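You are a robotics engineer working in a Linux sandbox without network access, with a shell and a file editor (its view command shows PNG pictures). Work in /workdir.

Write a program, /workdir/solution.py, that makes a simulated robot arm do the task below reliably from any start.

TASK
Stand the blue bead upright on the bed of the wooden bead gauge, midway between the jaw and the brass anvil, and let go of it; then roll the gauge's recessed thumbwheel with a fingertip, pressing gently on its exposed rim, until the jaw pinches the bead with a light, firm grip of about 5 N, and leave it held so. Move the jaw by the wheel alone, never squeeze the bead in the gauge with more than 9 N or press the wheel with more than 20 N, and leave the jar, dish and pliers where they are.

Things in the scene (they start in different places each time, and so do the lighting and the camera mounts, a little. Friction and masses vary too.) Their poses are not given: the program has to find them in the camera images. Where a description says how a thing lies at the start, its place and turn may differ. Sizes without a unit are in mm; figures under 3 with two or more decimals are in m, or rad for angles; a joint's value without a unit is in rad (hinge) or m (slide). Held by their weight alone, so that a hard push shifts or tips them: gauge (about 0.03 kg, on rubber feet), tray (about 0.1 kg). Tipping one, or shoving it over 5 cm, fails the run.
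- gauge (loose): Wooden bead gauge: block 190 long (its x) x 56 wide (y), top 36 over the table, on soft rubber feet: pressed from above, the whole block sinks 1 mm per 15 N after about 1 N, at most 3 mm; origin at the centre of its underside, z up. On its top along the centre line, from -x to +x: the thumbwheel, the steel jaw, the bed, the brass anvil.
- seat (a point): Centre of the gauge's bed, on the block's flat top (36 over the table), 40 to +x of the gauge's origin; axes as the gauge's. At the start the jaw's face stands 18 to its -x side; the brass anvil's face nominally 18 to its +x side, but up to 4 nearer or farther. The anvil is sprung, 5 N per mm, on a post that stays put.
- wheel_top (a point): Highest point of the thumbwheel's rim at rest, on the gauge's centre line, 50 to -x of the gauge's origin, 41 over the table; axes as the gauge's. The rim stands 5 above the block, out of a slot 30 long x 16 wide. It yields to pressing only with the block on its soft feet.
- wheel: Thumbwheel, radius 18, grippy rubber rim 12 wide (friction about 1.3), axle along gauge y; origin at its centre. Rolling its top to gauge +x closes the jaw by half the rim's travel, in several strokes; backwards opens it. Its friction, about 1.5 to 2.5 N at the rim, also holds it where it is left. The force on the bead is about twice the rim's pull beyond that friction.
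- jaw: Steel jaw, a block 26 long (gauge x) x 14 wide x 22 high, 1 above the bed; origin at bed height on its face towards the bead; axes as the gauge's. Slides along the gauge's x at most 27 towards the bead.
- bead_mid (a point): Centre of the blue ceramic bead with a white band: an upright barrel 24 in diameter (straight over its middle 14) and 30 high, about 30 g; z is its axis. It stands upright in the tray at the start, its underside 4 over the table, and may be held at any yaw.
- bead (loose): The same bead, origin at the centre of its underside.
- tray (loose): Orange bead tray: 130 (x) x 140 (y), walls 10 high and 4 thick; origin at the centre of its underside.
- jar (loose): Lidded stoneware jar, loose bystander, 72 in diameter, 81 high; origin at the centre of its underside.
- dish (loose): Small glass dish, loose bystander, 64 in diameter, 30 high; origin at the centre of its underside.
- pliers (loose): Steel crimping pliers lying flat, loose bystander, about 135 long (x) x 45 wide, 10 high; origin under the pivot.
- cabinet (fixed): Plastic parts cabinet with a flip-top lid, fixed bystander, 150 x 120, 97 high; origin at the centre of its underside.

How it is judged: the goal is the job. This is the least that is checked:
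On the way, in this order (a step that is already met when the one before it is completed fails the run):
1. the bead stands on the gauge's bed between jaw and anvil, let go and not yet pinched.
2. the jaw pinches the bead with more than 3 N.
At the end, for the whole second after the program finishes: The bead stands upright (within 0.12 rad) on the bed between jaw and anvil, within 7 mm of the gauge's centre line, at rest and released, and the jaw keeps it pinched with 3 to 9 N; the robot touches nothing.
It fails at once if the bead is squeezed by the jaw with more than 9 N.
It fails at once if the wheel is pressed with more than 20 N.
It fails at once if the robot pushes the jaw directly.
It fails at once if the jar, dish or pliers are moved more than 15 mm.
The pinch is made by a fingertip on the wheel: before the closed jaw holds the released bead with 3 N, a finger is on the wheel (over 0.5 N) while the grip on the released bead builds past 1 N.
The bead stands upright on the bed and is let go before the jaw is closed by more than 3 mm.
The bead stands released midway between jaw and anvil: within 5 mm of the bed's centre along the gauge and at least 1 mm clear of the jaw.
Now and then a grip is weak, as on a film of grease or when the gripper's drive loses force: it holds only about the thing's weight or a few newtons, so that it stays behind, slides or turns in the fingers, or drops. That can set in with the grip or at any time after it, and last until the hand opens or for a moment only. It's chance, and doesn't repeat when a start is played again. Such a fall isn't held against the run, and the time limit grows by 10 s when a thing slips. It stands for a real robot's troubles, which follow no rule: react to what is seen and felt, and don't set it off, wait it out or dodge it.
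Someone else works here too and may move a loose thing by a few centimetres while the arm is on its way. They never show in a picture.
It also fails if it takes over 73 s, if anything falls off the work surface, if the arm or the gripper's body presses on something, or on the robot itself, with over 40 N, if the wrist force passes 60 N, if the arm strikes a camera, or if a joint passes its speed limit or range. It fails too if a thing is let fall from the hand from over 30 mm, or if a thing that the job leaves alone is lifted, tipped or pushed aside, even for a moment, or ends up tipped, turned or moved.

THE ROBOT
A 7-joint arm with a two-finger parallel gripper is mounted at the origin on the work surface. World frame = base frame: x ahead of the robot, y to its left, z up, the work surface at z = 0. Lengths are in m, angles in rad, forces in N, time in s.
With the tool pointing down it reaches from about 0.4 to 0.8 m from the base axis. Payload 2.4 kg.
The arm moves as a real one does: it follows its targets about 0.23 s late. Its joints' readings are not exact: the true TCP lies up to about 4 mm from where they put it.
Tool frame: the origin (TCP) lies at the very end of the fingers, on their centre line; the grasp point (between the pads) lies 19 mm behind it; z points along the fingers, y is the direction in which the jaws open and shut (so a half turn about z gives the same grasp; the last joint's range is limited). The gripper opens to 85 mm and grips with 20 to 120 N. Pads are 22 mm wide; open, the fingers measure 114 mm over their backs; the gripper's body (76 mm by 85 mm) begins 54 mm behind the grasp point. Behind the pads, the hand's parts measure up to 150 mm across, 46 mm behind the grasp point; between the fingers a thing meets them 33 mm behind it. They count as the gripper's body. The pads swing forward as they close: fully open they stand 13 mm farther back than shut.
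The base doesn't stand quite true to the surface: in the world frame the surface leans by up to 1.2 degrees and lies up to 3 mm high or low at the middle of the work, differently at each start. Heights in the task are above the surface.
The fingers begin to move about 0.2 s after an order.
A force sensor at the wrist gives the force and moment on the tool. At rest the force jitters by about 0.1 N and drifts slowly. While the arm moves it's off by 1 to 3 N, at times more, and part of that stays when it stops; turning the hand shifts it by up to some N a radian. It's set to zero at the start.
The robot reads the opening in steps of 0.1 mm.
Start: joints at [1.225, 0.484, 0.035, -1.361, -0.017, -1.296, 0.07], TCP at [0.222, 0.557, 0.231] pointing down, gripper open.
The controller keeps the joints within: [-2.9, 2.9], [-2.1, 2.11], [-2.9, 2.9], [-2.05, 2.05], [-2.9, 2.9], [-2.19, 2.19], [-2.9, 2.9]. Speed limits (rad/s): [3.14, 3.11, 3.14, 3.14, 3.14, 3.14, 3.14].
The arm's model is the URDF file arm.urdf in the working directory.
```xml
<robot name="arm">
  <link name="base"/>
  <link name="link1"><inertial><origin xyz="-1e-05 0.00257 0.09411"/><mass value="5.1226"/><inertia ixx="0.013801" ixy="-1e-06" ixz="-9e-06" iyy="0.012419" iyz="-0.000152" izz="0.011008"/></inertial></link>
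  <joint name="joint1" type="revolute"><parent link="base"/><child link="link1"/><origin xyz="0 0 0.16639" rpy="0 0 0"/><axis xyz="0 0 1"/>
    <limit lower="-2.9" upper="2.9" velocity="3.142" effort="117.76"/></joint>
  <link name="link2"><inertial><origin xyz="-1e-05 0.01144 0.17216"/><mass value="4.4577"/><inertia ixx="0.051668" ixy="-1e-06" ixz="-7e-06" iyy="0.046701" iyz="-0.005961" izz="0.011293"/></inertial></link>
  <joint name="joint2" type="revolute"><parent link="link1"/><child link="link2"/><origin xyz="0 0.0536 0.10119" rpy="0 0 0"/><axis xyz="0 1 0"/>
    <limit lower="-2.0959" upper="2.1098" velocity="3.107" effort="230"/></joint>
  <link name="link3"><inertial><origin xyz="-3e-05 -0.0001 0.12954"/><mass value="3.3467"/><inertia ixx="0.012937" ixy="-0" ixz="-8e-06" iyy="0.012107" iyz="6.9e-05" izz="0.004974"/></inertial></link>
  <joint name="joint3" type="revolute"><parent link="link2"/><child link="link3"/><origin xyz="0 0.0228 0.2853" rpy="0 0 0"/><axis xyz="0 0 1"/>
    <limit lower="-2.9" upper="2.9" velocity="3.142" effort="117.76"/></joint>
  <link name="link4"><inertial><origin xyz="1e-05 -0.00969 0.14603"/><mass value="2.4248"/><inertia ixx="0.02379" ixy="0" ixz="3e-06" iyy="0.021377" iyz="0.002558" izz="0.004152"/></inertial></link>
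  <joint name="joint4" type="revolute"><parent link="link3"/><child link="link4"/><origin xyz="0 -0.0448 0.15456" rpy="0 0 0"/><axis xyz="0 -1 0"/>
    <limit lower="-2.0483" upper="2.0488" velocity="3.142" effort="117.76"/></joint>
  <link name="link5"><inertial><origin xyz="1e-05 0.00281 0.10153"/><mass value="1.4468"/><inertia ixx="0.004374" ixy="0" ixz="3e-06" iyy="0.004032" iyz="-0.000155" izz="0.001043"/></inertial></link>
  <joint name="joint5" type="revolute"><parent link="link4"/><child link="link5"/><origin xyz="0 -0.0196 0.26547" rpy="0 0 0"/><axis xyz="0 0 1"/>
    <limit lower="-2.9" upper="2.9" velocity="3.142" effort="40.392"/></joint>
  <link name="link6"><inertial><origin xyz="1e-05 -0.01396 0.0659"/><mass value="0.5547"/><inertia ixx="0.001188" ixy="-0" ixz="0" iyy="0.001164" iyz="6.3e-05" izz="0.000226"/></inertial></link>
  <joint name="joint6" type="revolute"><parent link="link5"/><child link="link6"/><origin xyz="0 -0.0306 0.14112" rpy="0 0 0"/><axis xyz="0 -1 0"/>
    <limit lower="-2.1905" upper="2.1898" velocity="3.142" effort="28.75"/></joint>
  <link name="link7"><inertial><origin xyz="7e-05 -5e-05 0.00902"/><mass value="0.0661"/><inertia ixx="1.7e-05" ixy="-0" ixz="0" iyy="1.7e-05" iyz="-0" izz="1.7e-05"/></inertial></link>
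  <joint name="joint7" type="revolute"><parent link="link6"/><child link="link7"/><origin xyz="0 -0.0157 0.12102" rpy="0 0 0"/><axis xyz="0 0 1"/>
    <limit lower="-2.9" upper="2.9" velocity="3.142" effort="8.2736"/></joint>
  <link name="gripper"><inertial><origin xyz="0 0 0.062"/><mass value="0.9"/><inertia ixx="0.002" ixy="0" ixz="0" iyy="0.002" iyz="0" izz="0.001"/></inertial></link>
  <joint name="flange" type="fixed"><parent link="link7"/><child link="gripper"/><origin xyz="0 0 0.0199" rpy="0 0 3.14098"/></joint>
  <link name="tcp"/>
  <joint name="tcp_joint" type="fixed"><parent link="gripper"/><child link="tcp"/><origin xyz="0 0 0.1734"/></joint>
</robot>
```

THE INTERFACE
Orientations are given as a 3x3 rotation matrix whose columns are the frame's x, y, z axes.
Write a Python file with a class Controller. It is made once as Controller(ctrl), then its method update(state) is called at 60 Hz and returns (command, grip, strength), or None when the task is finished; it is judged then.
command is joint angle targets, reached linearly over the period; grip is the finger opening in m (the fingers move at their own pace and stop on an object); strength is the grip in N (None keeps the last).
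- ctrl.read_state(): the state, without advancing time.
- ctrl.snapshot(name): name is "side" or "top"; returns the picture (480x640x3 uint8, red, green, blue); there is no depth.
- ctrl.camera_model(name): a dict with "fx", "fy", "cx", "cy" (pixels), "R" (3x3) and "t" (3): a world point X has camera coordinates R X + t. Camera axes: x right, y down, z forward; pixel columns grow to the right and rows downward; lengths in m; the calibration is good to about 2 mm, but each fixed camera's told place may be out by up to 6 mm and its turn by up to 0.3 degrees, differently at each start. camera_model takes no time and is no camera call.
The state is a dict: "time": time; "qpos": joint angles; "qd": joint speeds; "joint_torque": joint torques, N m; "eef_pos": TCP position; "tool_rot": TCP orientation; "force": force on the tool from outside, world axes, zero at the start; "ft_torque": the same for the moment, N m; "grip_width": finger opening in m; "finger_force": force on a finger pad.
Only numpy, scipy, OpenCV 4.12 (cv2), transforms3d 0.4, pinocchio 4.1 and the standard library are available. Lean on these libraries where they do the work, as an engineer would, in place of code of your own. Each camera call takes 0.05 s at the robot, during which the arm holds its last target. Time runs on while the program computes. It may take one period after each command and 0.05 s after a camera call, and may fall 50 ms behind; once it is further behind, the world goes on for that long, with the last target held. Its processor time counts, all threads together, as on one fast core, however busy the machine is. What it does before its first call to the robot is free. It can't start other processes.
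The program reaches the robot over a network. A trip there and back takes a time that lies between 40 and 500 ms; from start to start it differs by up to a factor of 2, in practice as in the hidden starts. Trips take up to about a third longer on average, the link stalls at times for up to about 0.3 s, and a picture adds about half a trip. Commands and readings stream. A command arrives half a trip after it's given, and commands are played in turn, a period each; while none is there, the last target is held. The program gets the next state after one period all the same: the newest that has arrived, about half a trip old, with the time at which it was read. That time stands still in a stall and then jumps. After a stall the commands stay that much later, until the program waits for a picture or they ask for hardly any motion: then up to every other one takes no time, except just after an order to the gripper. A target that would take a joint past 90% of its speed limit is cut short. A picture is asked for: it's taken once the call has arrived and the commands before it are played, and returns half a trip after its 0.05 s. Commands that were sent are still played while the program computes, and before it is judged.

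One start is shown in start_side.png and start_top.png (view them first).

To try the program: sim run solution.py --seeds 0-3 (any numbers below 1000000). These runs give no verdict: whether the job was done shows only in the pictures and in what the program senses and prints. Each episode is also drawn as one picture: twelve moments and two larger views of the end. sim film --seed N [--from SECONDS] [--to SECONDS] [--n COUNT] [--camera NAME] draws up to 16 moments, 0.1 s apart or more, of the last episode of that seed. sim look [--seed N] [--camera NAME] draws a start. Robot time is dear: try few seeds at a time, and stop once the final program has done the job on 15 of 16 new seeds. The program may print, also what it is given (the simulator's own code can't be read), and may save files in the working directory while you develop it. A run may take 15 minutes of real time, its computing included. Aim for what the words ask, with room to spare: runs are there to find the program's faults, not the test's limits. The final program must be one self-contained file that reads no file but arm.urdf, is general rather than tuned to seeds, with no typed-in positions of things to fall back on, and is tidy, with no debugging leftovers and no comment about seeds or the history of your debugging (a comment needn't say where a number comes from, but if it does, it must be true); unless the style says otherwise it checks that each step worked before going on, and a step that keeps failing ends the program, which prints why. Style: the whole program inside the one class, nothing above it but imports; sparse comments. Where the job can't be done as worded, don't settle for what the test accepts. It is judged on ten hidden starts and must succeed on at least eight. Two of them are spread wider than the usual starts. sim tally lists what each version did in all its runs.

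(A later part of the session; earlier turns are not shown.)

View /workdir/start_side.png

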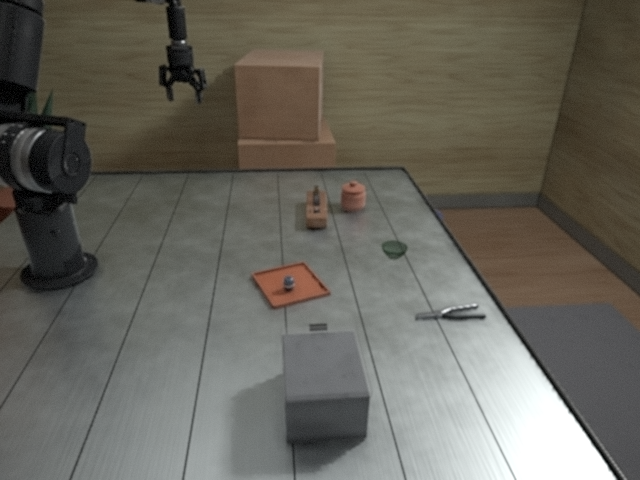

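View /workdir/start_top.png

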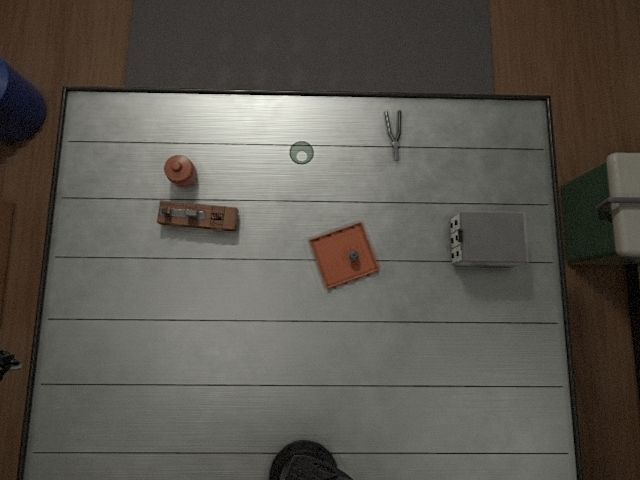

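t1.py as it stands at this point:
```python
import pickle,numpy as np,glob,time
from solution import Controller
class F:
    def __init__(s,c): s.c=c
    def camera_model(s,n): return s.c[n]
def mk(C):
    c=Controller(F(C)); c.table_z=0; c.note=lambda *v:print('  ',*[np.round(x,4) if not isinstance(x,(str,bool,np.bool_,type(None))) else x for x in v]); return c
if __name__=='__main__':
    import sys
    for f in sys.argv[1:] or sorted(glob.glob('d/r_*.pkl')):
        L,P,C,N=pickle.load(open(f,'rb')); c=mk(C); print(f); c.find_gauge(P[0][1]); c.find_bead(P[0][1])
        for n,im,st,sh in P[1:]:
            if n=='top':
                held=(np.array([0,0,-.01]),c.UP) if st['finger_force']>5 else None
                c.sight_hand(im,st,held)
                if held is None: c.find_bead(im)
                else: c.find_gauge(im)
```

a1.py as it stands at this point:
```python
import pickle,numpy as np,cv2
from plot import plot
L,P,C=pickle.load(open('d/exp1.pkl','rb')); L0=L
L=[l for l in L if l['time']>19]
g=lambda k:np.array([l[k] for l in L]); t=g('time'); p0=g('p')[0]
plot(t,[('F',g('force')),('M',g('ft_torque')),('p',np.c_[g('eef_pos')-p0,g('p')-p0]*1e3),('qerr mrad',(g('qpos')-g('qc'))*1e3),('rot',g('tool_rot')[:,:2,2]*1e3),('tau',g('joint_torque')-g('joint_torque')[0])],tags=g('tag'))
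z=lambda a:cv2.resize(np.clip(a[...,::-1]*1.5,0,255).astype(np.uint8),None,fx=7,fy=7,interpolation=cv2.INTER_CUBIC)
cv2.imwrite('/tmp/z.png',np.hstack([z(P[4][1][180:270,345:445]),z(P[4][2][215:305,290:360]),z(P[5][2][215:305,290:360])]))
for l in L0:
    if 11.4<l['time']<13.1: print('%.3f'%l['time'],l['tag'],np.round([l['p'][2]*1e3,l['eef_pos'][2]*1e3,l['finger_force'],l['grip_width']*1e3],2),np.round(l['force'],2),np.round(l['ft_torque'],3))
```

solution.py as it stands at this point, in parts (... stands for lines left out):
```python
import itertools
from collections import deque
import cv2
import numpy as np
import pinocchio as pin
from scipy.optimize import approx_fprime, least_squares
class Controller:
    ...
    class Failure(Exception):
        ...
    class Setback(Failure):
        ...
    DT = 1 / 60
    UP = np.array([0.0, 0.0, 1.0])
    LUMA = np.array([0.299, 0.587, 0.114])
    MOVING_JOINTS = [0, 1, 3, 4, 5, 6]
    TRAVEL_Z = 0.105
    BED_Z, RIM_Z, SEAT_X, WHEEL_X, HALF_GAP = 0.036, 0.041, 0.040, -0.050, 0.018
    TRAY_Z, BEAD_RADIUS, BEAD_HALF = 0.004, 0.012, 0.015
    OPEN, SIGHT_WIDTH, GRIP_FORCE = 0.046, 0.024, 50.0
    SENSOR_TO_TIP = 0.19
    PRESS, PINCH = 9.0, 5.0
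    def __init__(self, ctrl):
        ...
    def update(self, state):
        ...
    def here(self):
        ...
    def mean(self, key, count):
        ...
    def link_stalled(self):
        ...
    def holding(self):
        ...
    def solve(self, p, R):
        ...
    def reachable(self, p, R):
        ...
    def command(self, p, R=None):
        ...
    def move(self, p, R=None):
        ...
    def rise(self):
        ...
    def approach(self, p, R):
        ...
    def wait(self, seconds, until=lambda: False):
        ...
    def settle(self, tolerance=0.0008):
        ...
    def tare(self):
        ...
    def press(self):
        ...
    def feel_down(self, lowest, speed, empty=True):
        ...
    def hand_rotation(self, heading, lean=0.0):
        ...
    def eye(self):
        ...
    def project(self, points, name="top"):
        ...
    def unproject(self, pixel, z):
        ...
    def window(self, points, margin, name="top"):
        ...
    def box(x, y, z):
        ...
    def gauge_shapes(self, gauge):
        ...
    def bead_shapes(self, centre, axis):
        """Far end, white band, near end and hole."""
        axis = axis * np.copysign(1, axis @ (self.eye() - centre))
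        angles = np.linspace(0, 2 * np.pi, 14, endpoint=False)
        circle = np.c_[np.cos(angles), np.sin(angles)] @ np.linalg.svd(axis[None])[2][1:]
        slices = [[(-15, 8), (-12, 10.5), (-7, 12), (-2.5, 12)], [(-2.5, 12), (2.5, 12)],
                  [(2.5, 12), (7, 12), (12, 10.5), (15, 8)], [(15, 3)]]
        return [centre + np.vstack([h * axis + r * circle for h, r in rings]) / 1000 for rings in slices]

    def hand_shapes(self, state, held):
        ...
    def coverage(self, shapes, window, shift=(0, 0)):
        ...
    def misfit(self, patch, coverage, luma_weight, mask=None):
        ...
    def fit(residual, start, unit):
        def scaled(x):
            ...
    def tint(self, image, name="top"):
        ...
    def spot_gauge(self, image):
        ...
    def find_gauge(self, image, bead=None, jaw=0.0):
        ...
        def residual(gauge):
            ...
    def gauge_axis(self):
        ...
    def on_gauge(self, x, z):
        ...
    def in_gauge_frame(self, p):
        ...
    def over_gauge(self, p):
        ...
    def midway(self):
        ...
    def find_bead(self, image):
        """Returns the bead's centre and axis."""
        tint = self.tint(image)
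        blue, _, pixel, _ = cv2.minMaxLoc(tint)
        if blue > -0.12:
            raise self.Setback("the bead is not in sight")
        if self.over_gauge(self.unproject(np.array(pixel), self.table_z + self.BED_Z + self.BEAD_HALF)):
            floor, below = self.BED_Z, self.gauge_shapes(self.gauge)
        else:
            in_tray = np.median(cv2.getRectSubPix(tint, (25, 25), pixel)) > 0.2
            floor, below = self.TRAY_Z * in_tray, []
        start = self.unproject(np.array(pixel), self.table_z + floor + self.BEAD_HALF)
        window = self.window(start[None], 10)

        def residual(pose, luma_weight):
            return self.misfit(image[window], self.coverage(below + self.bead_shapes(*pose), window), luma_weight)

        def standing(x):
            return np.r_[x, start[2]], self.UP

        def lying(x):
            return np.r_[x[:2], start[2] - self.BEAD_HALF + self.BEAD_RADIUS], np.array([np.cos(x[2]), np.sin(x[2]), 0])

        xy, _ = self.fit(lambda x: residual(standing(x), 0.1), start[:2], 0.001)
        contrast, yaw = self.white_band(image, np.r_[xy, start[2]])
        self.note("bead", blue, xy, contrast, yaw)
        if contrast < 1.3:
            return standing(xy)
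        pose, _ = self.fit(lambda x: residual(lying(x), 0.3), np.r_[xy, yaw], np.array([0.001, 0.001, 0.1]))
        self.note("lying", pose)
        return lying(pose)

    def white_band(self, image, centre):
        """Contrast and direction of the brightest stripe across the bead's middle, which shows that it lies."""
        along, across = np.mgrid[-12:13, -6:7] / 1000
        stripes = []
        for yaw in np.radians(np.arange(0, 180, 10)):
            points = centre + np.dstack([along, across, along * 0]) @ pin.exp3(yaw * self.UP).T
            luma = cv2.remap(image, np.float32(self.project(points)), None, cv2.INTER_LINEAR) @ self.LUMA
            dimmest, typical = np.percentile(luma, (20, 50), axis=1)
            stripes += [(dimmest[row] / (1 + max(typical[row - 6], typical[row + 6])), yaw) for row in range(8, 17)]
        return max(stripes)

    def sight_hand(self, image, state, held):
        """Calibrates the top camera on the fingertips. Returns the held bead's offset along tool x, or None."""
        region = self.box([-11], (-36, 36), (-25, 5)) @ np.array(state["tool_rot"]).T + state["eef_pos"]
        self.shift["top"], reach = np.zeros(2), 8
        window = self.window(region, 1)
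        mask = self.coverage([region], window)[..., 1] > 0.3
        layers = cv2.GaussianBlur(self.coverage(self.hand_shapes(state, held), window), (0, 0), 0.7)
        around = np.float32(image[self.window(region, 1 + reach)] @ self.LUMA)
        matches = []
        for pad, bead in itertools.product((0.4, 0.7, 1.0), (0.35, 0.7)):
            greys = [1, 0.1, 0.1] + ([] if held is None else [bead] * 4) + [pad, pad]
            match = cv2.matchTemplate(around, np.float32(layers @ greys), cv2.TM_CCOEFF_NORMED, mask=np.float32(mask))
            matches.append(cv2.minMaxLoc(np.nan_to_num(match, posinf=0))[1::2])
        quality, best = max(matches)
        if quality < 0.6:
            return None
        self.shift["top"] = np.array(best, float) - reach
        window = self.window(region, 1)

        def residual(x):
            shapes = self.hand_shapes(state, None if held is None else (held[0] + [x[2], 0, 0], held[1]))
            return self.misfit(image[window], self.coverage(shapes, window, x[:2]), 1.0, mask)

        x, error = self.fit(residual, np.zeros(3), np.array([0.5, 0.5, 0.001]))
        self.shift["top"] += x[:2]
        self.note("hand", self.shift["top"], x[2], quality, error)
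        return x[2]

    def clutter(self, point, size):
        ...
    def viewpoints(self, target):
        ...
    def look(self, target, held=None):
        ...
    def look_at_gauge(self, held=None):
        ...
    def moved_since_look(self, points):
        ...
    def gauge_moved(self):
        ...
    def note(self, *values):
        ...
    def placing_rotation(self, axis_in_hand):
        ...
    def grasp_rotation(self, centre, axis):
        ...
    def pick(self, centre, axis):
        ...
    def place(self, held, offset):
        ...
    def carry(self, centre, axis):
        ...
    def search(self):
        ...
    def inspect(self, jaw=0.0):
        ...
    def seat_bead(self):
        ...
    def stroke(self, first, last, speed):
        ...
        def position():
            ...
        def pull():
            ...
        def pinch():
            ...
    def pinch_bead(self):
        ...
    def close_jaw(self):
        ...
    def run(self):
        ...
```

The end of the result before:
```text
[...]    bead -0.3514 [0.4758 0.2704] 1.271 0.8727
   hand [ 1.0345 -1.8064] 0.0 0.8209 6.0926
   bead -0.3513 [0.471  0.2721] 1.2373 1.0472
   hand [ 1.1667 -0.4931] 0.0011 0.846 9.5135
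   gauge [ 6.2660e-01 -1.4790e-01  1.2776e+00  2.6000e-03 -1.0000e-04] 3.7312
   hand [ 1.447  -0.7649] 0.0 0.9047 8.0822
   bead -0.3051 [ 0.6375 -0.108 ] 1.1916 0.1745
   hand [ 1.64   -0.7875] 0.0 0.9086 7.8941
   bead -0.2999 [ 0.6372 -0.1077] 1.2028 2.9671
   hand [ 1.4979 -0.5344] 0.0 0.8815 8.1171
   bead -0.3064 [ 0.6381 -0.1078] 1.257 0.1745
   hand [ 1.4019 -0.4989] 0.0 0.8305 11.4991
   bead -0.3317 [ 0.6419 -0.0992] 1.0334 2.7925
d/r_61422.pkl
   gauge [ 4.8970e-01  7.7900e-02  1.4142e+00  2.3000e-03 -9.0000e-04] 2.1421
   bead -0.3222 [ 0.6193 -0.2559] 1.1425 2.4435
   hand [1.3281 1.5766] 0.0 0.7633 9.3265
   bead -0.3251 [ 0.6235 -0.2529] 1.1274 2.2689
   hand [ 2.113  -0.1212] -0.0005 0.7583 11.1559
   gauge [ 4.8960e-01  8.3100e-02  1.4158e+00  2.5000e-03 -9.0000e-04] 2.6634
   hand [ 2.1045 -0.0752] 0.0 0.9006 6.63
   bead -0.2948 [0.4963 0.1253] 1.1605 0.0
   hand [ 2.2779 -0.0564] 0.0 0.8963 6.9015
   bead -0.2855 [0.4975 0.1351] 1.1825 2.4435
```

```bash
cd /workdir; python3 - <<'E'
s=open('solution.py').read()
s=s.replace('''        self.shift["top"], reach = np.zeros(2), 8
''','''        reach = 8
''').replace('self.shift["top"] = np.array(best, float) - reach','self.shift["top"] += np.array(best) - reach').replace('contrast < 1.3','contrast < 1.45')
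open('solution.py','w').write(s)
E
sed -i 's/dict(s.shift)/{k:v.copy() for k,v in s.shift.items()}/' wrap.txt
cat solution.py wrap.txt drop.txt > devdrop.py; sim run devdrop.py --seeds 6-8 | tee /tmp/o
```

```text
seed 6: ran (71.7 s, 2.34 s of it while the program computed)
  peaks (forces smoothed over 0.04 s; joint_speed as a share of its limit): {'wrist_N': 19.26, 'joint_speed': 0.61}
  printed:
    0.0 gauge [ 5.4310e-01 -1.6490e-01  1.4834e+00 -2.0000e-04  4.0000e-04] 2.3738
    0.0 bead -0.2193 [0.5381 0.1398] 1.1243 0.0
    2.6 hand [1.8529 0.8644] 0.0 0.9219 3.8648
    2.6 bead -0.2272 [0.5403 0.1444] 1.0702 0.1745
    4.5 new 0
    8.7 grasp 0.0034 0.022 48.9538
    drop after 1.2350051202588475
    Trying again: the bead fell from the fingers
    11.3 bead -0.1652 [ 0.5721 -0.0296] 0.8419 0.0
    12.4 hand [1.7854 1.1133] 0.0 0.9576 4.1324
    12.4 bead -0.1683 [ 0.5721 -0.0295] 0.9135 2.9671
    14.4 new 0
    19.4 grasp 0.0024 0.025 48.9532
    21.5 hand [1.8075 1.1372] 0.001 0.9395 6.1427
    21.5 gauge [ 5.4550e-01 -1.6030e-01  1.4839e+00 -4.0000e-04  3.0000e-04] 2.5025
    23.3 new 0
    27.3 bed -0.0016 0.025 49.2895
    29.7 hand [1.73   1.0248] 0.0 0.9625 4.4977
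    29.7 bead -0.2111 [ 0.5516 -0.1248] 1.3667 1.5708
    29.7 gauge [ 5.4540e-01 -1.6060e-01  1.4857e+00 -4.0000e-04  7.0000e-04] 2.6992
    29.7 bead -0.2111 [ 0.5516 -0.1249] 1.3618 1.5708
    29.7 off -0.0036 -0.0031
    31.7 new 0
    35.2 grasp 0.0009 0.0243 37.4319
    36.2 new 38
    38.2 hand [1.8518 0.9653] 0.0032 0.9444 5.6636
    38.2 gauge [ 5.4540e-01 -1.6040e-01  1.4847e+00 -5.0000e-04  5.0000e-04] 2.5177
    40.0 new 0
    43.8 bed -0.0001 0.0237 49.2757
    46.3 hand [1.7407 1.0513] 0.0 0.9669 4.0351
    46.3 bead -0.2303 [ 0.55   -0.1142] 0.9879 0.5236
    46.3 gauge [ 5.4560e-01 -1.5990e-01  1.4862e+00 -5.0000e-04  8.0000e-04] 2.741
    46.3 bead -0.2303 [ 0.5503 -0.1141] 1.0348 0.5236
    46.3 off 0.0063 -0.0008
    48.2 new 0
    51.8 grasp 0.0007 0.0218 43.737
    52.9 new 33
    54.8 hand [1.67   1.1624] -0.0069 0.8205 6.9883
    54.8 gauge [ 5.4600e-01 -1.6010e-01  1.4851e+00 -3.0000e-04 -6.0000e-04] 2.5138
    56.7 new 0
    60.5 hand [1.7311 1.1055] -0.0065 0.8253 6.9365
    60.5 gauge [ 5.4580e-01 -1.5990e-01  1.4844e+00 -5.0000e-04 -5.0000e-04] 2.5105
    62.4 new 0
    66.2 hand [1.7026 1.1364] -0.0064 0.8368 6.6274
    66.2 gauge [ 5.4590e-01 -1.6010e-01  1.4849e+00 -5.0000e-04 -6.0000e-04] 2.5075
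    68.2 new 0
    Giving up: the bead cannot be lowered on to the bed
    d/r_41382.pkl
seed 7: ran (73.97 s, 2.27 s of it while the program computed)
  peaks (forces smoothed over 0.04 s; joint_speed as a share of its limit): {'wrist_N': 13.49, 'joint_speed': 0.86}
  printed:
    0.0 gauge [4.5370e-01 2.3300e-01 1.3756e+00 1.2000e-03 5.0000e-04] 2.5745
    0.0 bead -0.3482 [ 0.5609 -0.2116] 1.2219 2.618
    2.8 hand [1.5651 1.6543] 0.0 0.9464 3.7523
    2.8 bead -0.3532 [ 0.5646 -0.2075] 1.1484 2.9671
    4.8 new 0
    9.7 grasp -0.0021 0.022 48.896
    drop after 0.9257895749140516
    Trying again: the bead fell from the fingers
    13.4 bead -0.2947 [ 0.6008 -0.1784] 1.3021 2.4435
    15.8 hand [1.7299 1.5195] 0.0 0.8491 11.6399
    15.8 bead -0.3019 [ 0.6037 -0.1804] 1.5092 2.2689
    15.8 lying [ 0.6025 -0.1788  2.4628]
    19.0 new 0
    23.4 grasp -0.0017 0.0217 49.0043
    26.1 hand [2.8132 0.974 ] 0.0039 0.8484 6.2646
    26.1 gauge [4.5570e-01 2.4060e-01 1.3757e+00 1.1000e-03 2.0000e-04] 2.8847
    28.2 new 0
    30.8 bed 0.0103 0.0217 49.3909
    33.4 hand [2.6075 1.0258] 0.0 0.9448 3.9498
    33.4 bead -0.3094 [0.4632 0.2822] 1.1361 1.2217
    33.4 gauge [4.5420e-01 2.3720e-01 1.3771e+00 1.1000e-03 4.0000e-04] 2.8211
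    33.4 bead -0.3094 [0.4633 0.2824] 1.1414 1.2217
    33.4 off 0.0055 -0.0002
    35.5 new 0
    38.9 grasp 0.0086 0.0218 45.9053
    39.9 new 30
    41.9 hand [2.6359 1.1135] -0.0044 0.7959 8.2046
    41.9 gauge [4.5450e-01 2.3730e-01 1.3754e+00 2.0000e-04 6.0000e-04] 2.7902
    44.0 new 0
    47.8 bed -0.0001 0.0218 49.8216
    50.3 hand [2.6274 1.1555] 0.0 0.9543 3.8268
    50.3 bead -0.3014 [0.4624 0.2784] 1.143 1.3963
    50.3 gauge [4.5460e-01 2.3740e-01 1.3769e+00 2.0000e-04 7.0000e-04] 2.8409
    50.3 bead -0.3014 [0.4624 0.2784] 1.1487 1.0472
    50.3 off 0.0017 0.0002
    52.7 new 0
    56.4 rim -0.0047
    59.6 stroke -0.006 0.005 0.0111 2.8965 0.0
    59.6 jaw 0.0055 0.0122
    61.3 rim 0.0
    64.3 stroke -0.0059 0.0049 0.0104 2.9344 0.488
    64.3 jaw 0.0107 0.0122
    65.8 rim 0.0
    69.8 stroke -0.0045 0.0045 0.0057 3.0926 5.1096
    69.8 jaw 0.0135 0.0122
    71.9 hand [2.7533 1.094 ] 0.0 0.9413 4.0019
    71.9 bead -0.2928 [0.4624 0.2857] 1.1461 0.6981
    71.9 gauge [4.5440e-01 2.3760e-01 1.3765e+00 2.0000e-04 1.4900e-02] 2.889
    71.9 bead -0.2928 [0.4627 0.2859] 1.1453 0.6981
    71.9 end -0.0028 0.0012 0.0149 0.0135
    Done: the jaw holds the bead with about 5.1 N.
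    d/r_57161.pkl
seed 8: ran (42.02 s, 1.28 s of it while the program computed)
  peaks (forces smoothed over 0.04 s; joint_speed as a share of its limit): {'wrist_N': 17.45, 'joint_speed': 0.8}; upsets: ['gauge was moved 16 mm at 10.8 s']
  printed:
    0.0 gauge [ 4.9950e-01 -1.3490e-01  1.7679e+00 -2.6000e-03  1.0000e-03] 2.3977
    0.0 bead -0.3119 [0.4814 0.1003] 1.225 0.6981
    2.5 hand [3.0909 0.374 ] 0.0 0.9041 4.8206
    2.5 bead -0.3207 [0.4824 0.1078] 1.1131 0.8727
    4.4 new 0
    9.0 grasp -0.0002 0.0221 48.9004
    drop after 1.9955459002895621
    11.2 hand [3.0863 1.1228] 0.0004 0.8925 7.0113
    11.2 gauge [ 5.114e-01 -1.144e-01  1.767e+00 -3.700e-03 -3.000e-04] 2.6064
    13.3 new 0
    17.1 bed -0.0006 0.0221 50.9889
    19.8 hand [3.1666 1.3161] 0.0 0.9328 6.9255
    19.8 bead -0.2805 [ 0.5041 -0.0791] 1.3393 0.3491
    19.8 gauge [ 0.5116 -0.1142  1.771  -0.0037  0.    ] 2.7505
    19.8 bead -0.2805 [ 0.5048 -0.0786] 1.3195 0.1745
    19.8 off -0.0018 -0.0004
    22.0 new 0
    24.6 rim 0.0014
    27.4 stroke -0.0045 0.0026 0.0071 3.0429 0.0
    27.4 jaw 0.0036 0.0083
    28.9 rim 0.0
    31.5 stroke -0.0045 0.0025 0.0067 3.0488 0.1288
    31.5 jaw 0.0069 0.0083
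    33.0 rim -0.0
    38.1 stroke -0.0045 0.0045 0.008 3.066 4.9819
    38.1 jaw 0.0109 0.0083
    40.1 hand [3.3041 1.2026] 0.0 0.9387 6.7008
    40.1 bead -0.3006 [ 0.5047 -0.0702] 1.2258 0.1745
    40.1 gauge [ 0.5114 -0.1139  1.7703 -0.0037  0.0119] 2.9359
    40.1 bead -0.3006 [ 0.5046 -0.0703] 1.248 0.1745
    40.1 end -0.0018 -0.0019 0.0119 0.0109
    Done: the jaw holds the bead with about 5.0 N.
    d/r_1925.pkl
seed 6 drawn, picture: /workdir/pics/film_19_6.png
seed 7 drawn, picture: /workdir/pics/film_19_7.png
seed 8 drawn, picture: /workdir/pics/film_19_8.png
3 run
```

```bash
cd /workdir; cat > a8.py <<'E'
import pickle,numpy as np,cv2,sys
from t1 import mk
T=[]
for f in sys.argv[1:]:
    L,P,C,N=pickle.load(open(f,'rb')); c=mk(C)
    for n,im,st,sh in [p for p in P if p[0]=='top']:
        b,_,u,_=cv2.minMaxLoc(c.tint(im)); a=cv2.getRectSubPix(im,(30,30),u)
        a=cv2.resize(np.clip(a[...,::-1]*1.5,0,255).astype(np.uint8),None,fx=8,fy=8,interpolation=cv2.INTER_CUBIC)
        cv2.putText(a,'%s %.1f %.2f'%(f[4:9],st['time'],b),(3,14),0,.5,(0,255,255)); T.append(a)
while len(T)%8: T.append(T[0]*0)
cv2.imwrite('/tmp/z.png',np.vstack([np.hstack(T[i:i+8]) for i in range(0,len(T),8)]))
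E
python3 a8.py d/r_41382.pkl d/r_57161.pkl d/r_1925.pkl; sim film --seed 6 --from 9.5 --to 12 --n 12 --camera side
```

View /tmp/z.png

```text
picture: /workdir/pics/part_1_6.png
```

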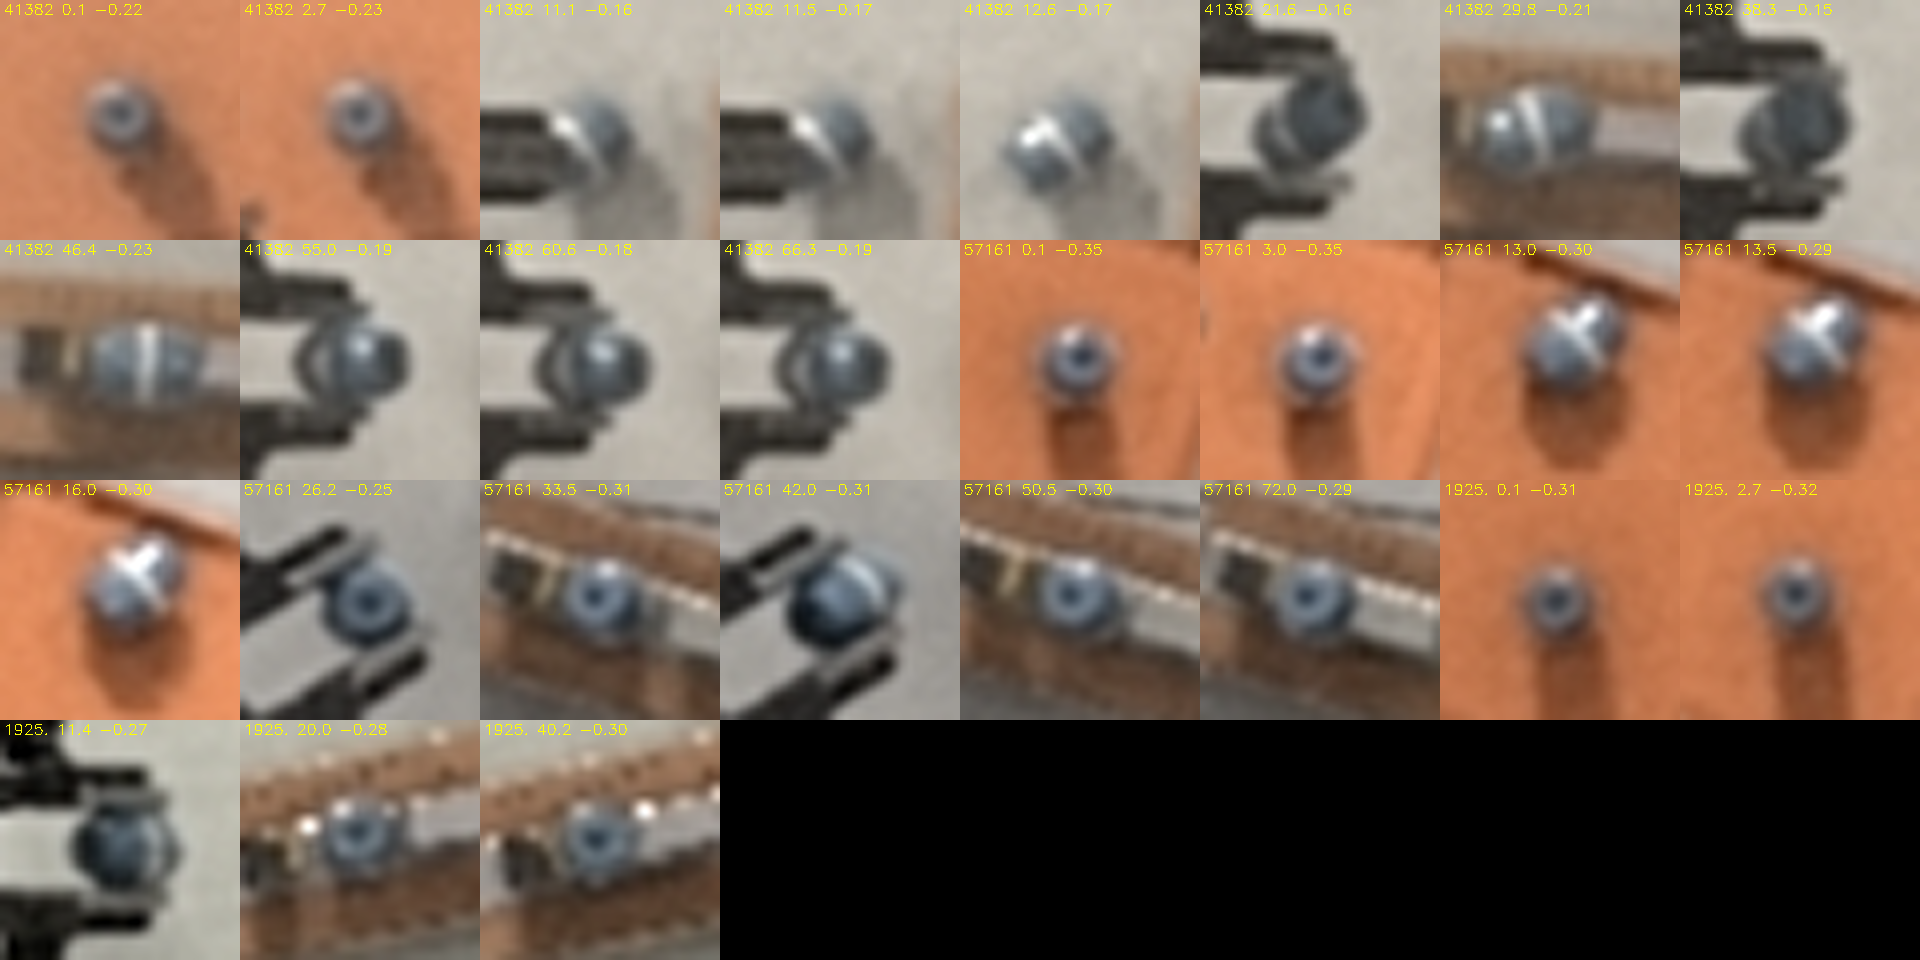

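```bash
cd /workdir; python3 - <<'E'
s=open('solution.py').read()
def rep(a,b):
    global s
    assert a in s,a
    s=s.replace(a,b)
rep('''(-2.5, 12)], [(-2.5, 12), (2.5, 12)],
                  [(2.5, 12),''','''(-2, 12)], [(-2, 12), (2, 12)],
                  [(2, 12),''')
a=s.index('        start = self.unproject(np.array(pixel), self.table_z + floor'); b=s.index('    def sight_hand')
s=s[:a]+'''        start = self.unproject(np.array(pixel), self.table_z + floor + self.BEAD_HALF)
        axes = [self.UP] + [np.array([np.cos(yaw), np.sin(yaw), 0]) for yaw in np.radians(np.arange(0, 180, 12))]
        matches = [self.match_bead(image, tint, start, axis) for axis in axes]
        best = int(np.argmax([score for score, _ in matches]))
        centre = matches[best][1] - (self.BEAD_HALF - self.BEAD_RADIUS) * (best > 0) * self.UP
        window = self.window(centre[None], 10)

        def pose(x):
            return centre + [x[0], x[1], 0], pin.exp3(x[2] * self.UP) @ axes[best]

        def residual(x):
            shapes = below + self.bead_shapes(*pose(x))
            return self.misfit(image[window], self.coverage(shapes, window), 0.3 if best else 0.1)

        x, _ = self.fit(residual, np.zeros(3), np.array([0.001, 0.001, 0.1 * (best > 0)]))
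        self.note("bead", blue, *pose(x), matches[0][0], max(m[0] for m in matches[1:]), x)
        return pose(x)

    def match_bead(self, image, tint, centre, axis):
        """How well the bead's hole, band and blue match near the centre for this axis, and the best centre."""
        reach, shapes = 5, self.bead_shapes(centre, axis)
        window, around = (self.window(np.vstack(shapes), margin) for margin in (2, 2 + reach))
        layers = self.coverage(shapes, window)
        inside = np.float32(cv2.GaussianBlur(layers[..., 0], (0, 0), 1.0) < 0.2)
        pattern = np.float32(cv2.GaussianBlur(layers @ [1, 1, 2, 1, 0.3], (0, 0), 0.7))
        luma = np.float32(image[around] @ self.LUMA)
        without_glints = np.minimum(luma, 1.6 * np.median(luma[tint[around] < 0.5 * tint[around].min()]))
        likeness = cv2.matchTemplate(without_glints, pattern, cv2.TM_CCOEFF_NORMED, mask=inside)
        blueness = cv2.matchTemplate(np.minimum(tint[around], 0), inside / inside.sum(), cv2.TM_CCORR)
        _, score, _, best = cv2.minMaxLoc(np.nan_to_num(likeness, posinf=0) * blueness / blueness.min())
        return score, self.unproject(self.project(centre) + best - reach, centre[2])

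'''+s[b:]
open('solution.py','w').write(s)
E
cat > t3.py <<'E'
from t1 import *
import sys
for f in sys.argv[1:] or sorted(glob.glob('d/r_*.pkl')):
    L,P,C,N=pickle.load(open(f,'rb')); c=mk(C); print(f); nt=c.note; c.note=lambda *v: nt(*v) if v[0]=='bead' else None
    c.find_gauge(P[0][1])
    for n,im,st,sh in P:
        if n=='top' and st['finger_force']<5:
            print('%5.1f'%st['time'],end=''); c.find_gauge(im); t=time.time(); c.find_bead(im)
print(time.time()-t)
E
OMP_NUM_THREADS=1 python3 -c "
import numpy as np; np.set_printoptions(suppress=True); exec(open('t3.py').read())"
```

```text
d/r_11968.pkl
  0.1   bead -0.345 [ 0.5404 -0.2021  0.016 ] [-0.369   0.9294  0.    ] 0.1412 0.4681 [0.001  0.0005 0.0638]
  3.0   bead -0.3491 [ 0.5404 -0.2021  0.016 ] [-0.3732  0.9277  0.    ] 0.1117 0.4764 [0.001  0.0004 0.0683]
 20.4   bead -0.2457 [0.581  0.2233 0.048 ] [0.8845 0.4666 0.    ] 0.1475 0.4884 [0.0004 0.0023 0.0665]
 49.2   bead -0.2559 [0.5756 0.2334 0.048 ] [-0.9882  0.1533  0.    ] 0.1686 0.4534 [0.0012 0.0026 0.0556]
d/r_1925.pkl
  0.1   bead -0.3119 [0.4894 0.1029 0.016 ] [0.9725 0.2328 0.    ] 0.2663 0.3898 [-0.0014 -0.      0.0255]
  2.7   bead -0.3207 [0.4892 0.1015 0.016 ] [0.9996 0.0273 0.    ] 0.3284 0.4241 [-0.0015  0.0011  0.0273]
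 20.0   bead -0.2805 [ 0.5099 -0.0834  0.048 ] [0.9737 0.2277 0.    ] 0.2117 0.4457 [0.0009 0.0002 0.0203]
 40.2   bead -0.3006 [ 0.5085 -0.0799  0.048 ] [-1.      0.0024  0.    ] 0.3338 0.419 [ 0.0019 -0.0012  0.207 ]
d/r_25657.pkl
  0.1   bead -0.3328 [0.5926 0.273  0.016 ] [0.994  0.1091 0.    ] 0.1963 0.4964 [-0.0014 -0.0005 -0.1001]
  2.7   bead -0.3283 [0.5924 0.2731 0.016 ] [0.9936 0.1127 0.    ] 0.1801 0.5215 [-0.0016 -0.0004 -0.0965]
 17.7   bead -0.2968 [ 0.5562 -0.0162  0.048 ] [0.9996 0.028  0.    ] 0.1338 0.4453 [ 0.0015 -0.0006  0.028 ]
 48.8   bead -0.2922 [ 0.5586 -0.0083  0.048 ] [0.9923 0.1242 0.    ] 0.1026 0.5472 [ 0.0012  0.0001 -0.0849]
d/r_29100.pkl
  0.1   bead -0.3396 [0.5768 0.1032 0.016 ] [0.9139 0.406  0.    ] 0.0892 0.5073 [ 0.0007 -0.0016 -0.0008]
  2.7   bead -0.3356 [0.5769 0.1032 0.016 ] [0.9116 0.411  0.    ] 0.0879 0.5209 [ 0.0008 -0.0016  0.0047]
 18.0   bead -0.3255 [ 0.5906 -0.1901  0.048 ] [-0.9727  0.2319  0.    ] 0.2197 0.4795 [ 0.0005 -0.0008 -0.0246]
d/r_41382.pkl
  0.1   bead -0.2193 [0.5444 0.1407 0.016 ] [0.9456 0.3253 0.    ] 0.1116 0.5261 [-0.0013 -0.0018 -0.0876]
  2.7   bead -0.2272 [0.5444 0.1409 0.016 ] [0.94   0.3412 0.    ] 0.0852 0.5123 [-0.0014 -0.0016 -0.0707]
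 11.1   bead -0.1639 [ 0.5638 -0.027   0.012 ] [-0.4939  0.8695  0.    ] 0.2914 0.5786 [-0.0022  0.0005 -0.007 ]
 11.5   bead -0.1652 [ 0.5642 -0.0269  0.012 ] [-0.4882  0.8727  0.    ] 0.2897 0.5975 [ 0.0006  0.0005 -0.0136]
 12.6   bead -0.1683 [ 0.5611 -0.0295  0.012 ] [-0.6657  0.7462  0.    ] 0.2697 0.5372 [-0.0025 -0.0021 -0.0046]
 29.8   bead -0.211 [ 0.5481 -0.1234  0.048 ] [-0.2913  0.9566  0.    ] 0.1448 0.529 [-0.0024 -0.0011 -0.0185]
 46.4   bead -0.2302 [ 0.5475 -0.1253  0.048 ] [0.0948 0.9955 0.    ] 0.095 0.7414 [-0.0005 -0.0007  0.0098]
d/r_48259.pkl
  0.1   bead -0.3224 [ 0.6165 -0.244   0.016 ] [0.9854 0.1701 0.    ] 0.1009 0.4737 [-0.0014 -0.0024  0.1709]
  3.2   bead -0.33 [ 0.6161 -0.2453  0.016 ] [ 0.9986 -0.0528  0.    ] 0.1024 0.4733 [-0.0019  0.0014 -0.0528]
 24.0   bead -0.2835 [0.4512 0.2717 0.048 ] [0.9999 0.0116 0.    ] 0.1956 0.5798 [ 0.0018  0.0008 -0.4073]
 46.8   bead -0.2616 [0.4505 0.2814 0.048 ] [0.9873 0.1586 0.    ] 0.0849 0.5764 [ 0.0012  0.0033 -0.0502]
d/r_55571.pkl
  0.2   bead -0.3514 [0.4819 0.2754 0.016 ] [0.8897 0.4566 0.    ] 0.304 0.3839 [ 0.0014 -0.001  -0.1541]
  2.5   bead -0.3513 [0.4829 0.2715 0.016 ] [-0.9742  0.2256  0.    ] 0.2648 0.3989 [-0.001   0.0019 -0.0181]
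 20.8   bead -0.3052 [ 0.6481 -0.1102  0.048 ] [0.9991 0.0419 0.    ] 0.0338 0.5431 [ 0.001 -0.001  0.042]
 21.3   bead -0.2999 [ 0.6482 -0.1098  0.048 ] [0.9959 0.0909 0.    ] 0.0347 0.5586 [ 0.0011 -0.0007  0.091 ]
 22.3   bead -0.3064 [ 0.6482 -0.1101  0.048 ] [0.9981 0.0617 0.    ] 0.0376 0.5582 [ 0.0011 -0.001   0.0617]
 50.9   bead -0.3317 [ 0.6502 -0.103   0.048 ] [-0.9653  0.2613  0.    ] 0.0895 0.5744 [ 0.0012  0.0011 -0.0549]
d/r_57161.pkl
  0.1   bead -0.3482 [ 0.5689 -0.2117  0.016 ] [0.9826 0.1855 0.    ] 0.2298 0.4821 [0.0008 0.0013 0.1866]
  3.0   bead -0.3532 [ 0.5689 -0.2119  0.016 ] [0.9877 0.1561 0.    ] 0.1845 0.522 [0.0007 0.0011 0.1567]
 13.0   bead -0.303 [ 0.5994 -0.1839  0.016 ] [-0.7786  0.6276  0.    ] 0.0815 0.6986 [-0.001  -0.0025 -0.0501]
 13.5   bead -0.2946 [ 0.5995 -0.1842  0.016 ] [-0.79    0.6131  0.    ] 0.0722 0.6681 [-0.0009 -0.0028 -0.0317]
 16.0   bead -0.3018 [ 0.5995 -0.1841  0.016 ] [-0.7963  0.6049  0.    ] 0.0823 0.6857 [-0.0009 -0.0027 -0.0213]
 33.5   bead -0.3094 [0.4708 0.2808 0.048 ] [0.9992 0.0395 0.    ] 0.1729 0.5586 [ 0.003   0.0029 -0.3794]
 50.5   bead -0.3013 [0.4689 0.2712 0.048 ] [-0.9811  0.1937  0.    ] 0.1943 0.6224 [0.0003 0.0004 0.0145]
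 72.0   bead -0.2927 [0.4702 0.2861 0.048 ] [0.9965 0.0841 0.    ] 0.1228 0.5229 [0.0004 0.003  0.0842]
d/r_61422.pkl
  0.1   bead -0.3222 [ 0.6269 -0.2597  0.016 ] [-0.9378  0.3472  0.    ] 0.0276 0.5328 [ 0.0005 -0.      0.0643]
  3.1   bead -0.3251 [ 0.6267 -0.2598  0.016 ] [-0.929  0.37   0.   ] 0.0273 0.5523 [ 0.0003 -0.0001  0.0398]
 21.2   bead -0.2948 [0.5041 0.1171 0.048 ] [-0.8901  0.4558  0.    ] 0.2888 0.51 [0.0023 0.0022 0.155 ]
 45.7   bead -0.2855 [0.5047 0.1247 0.048 ] [-0.9349  0.355   0.    ] 0.1513 0.4985 [ 0.0026  0.0002 -0.1535]
0.2171018123626709
```

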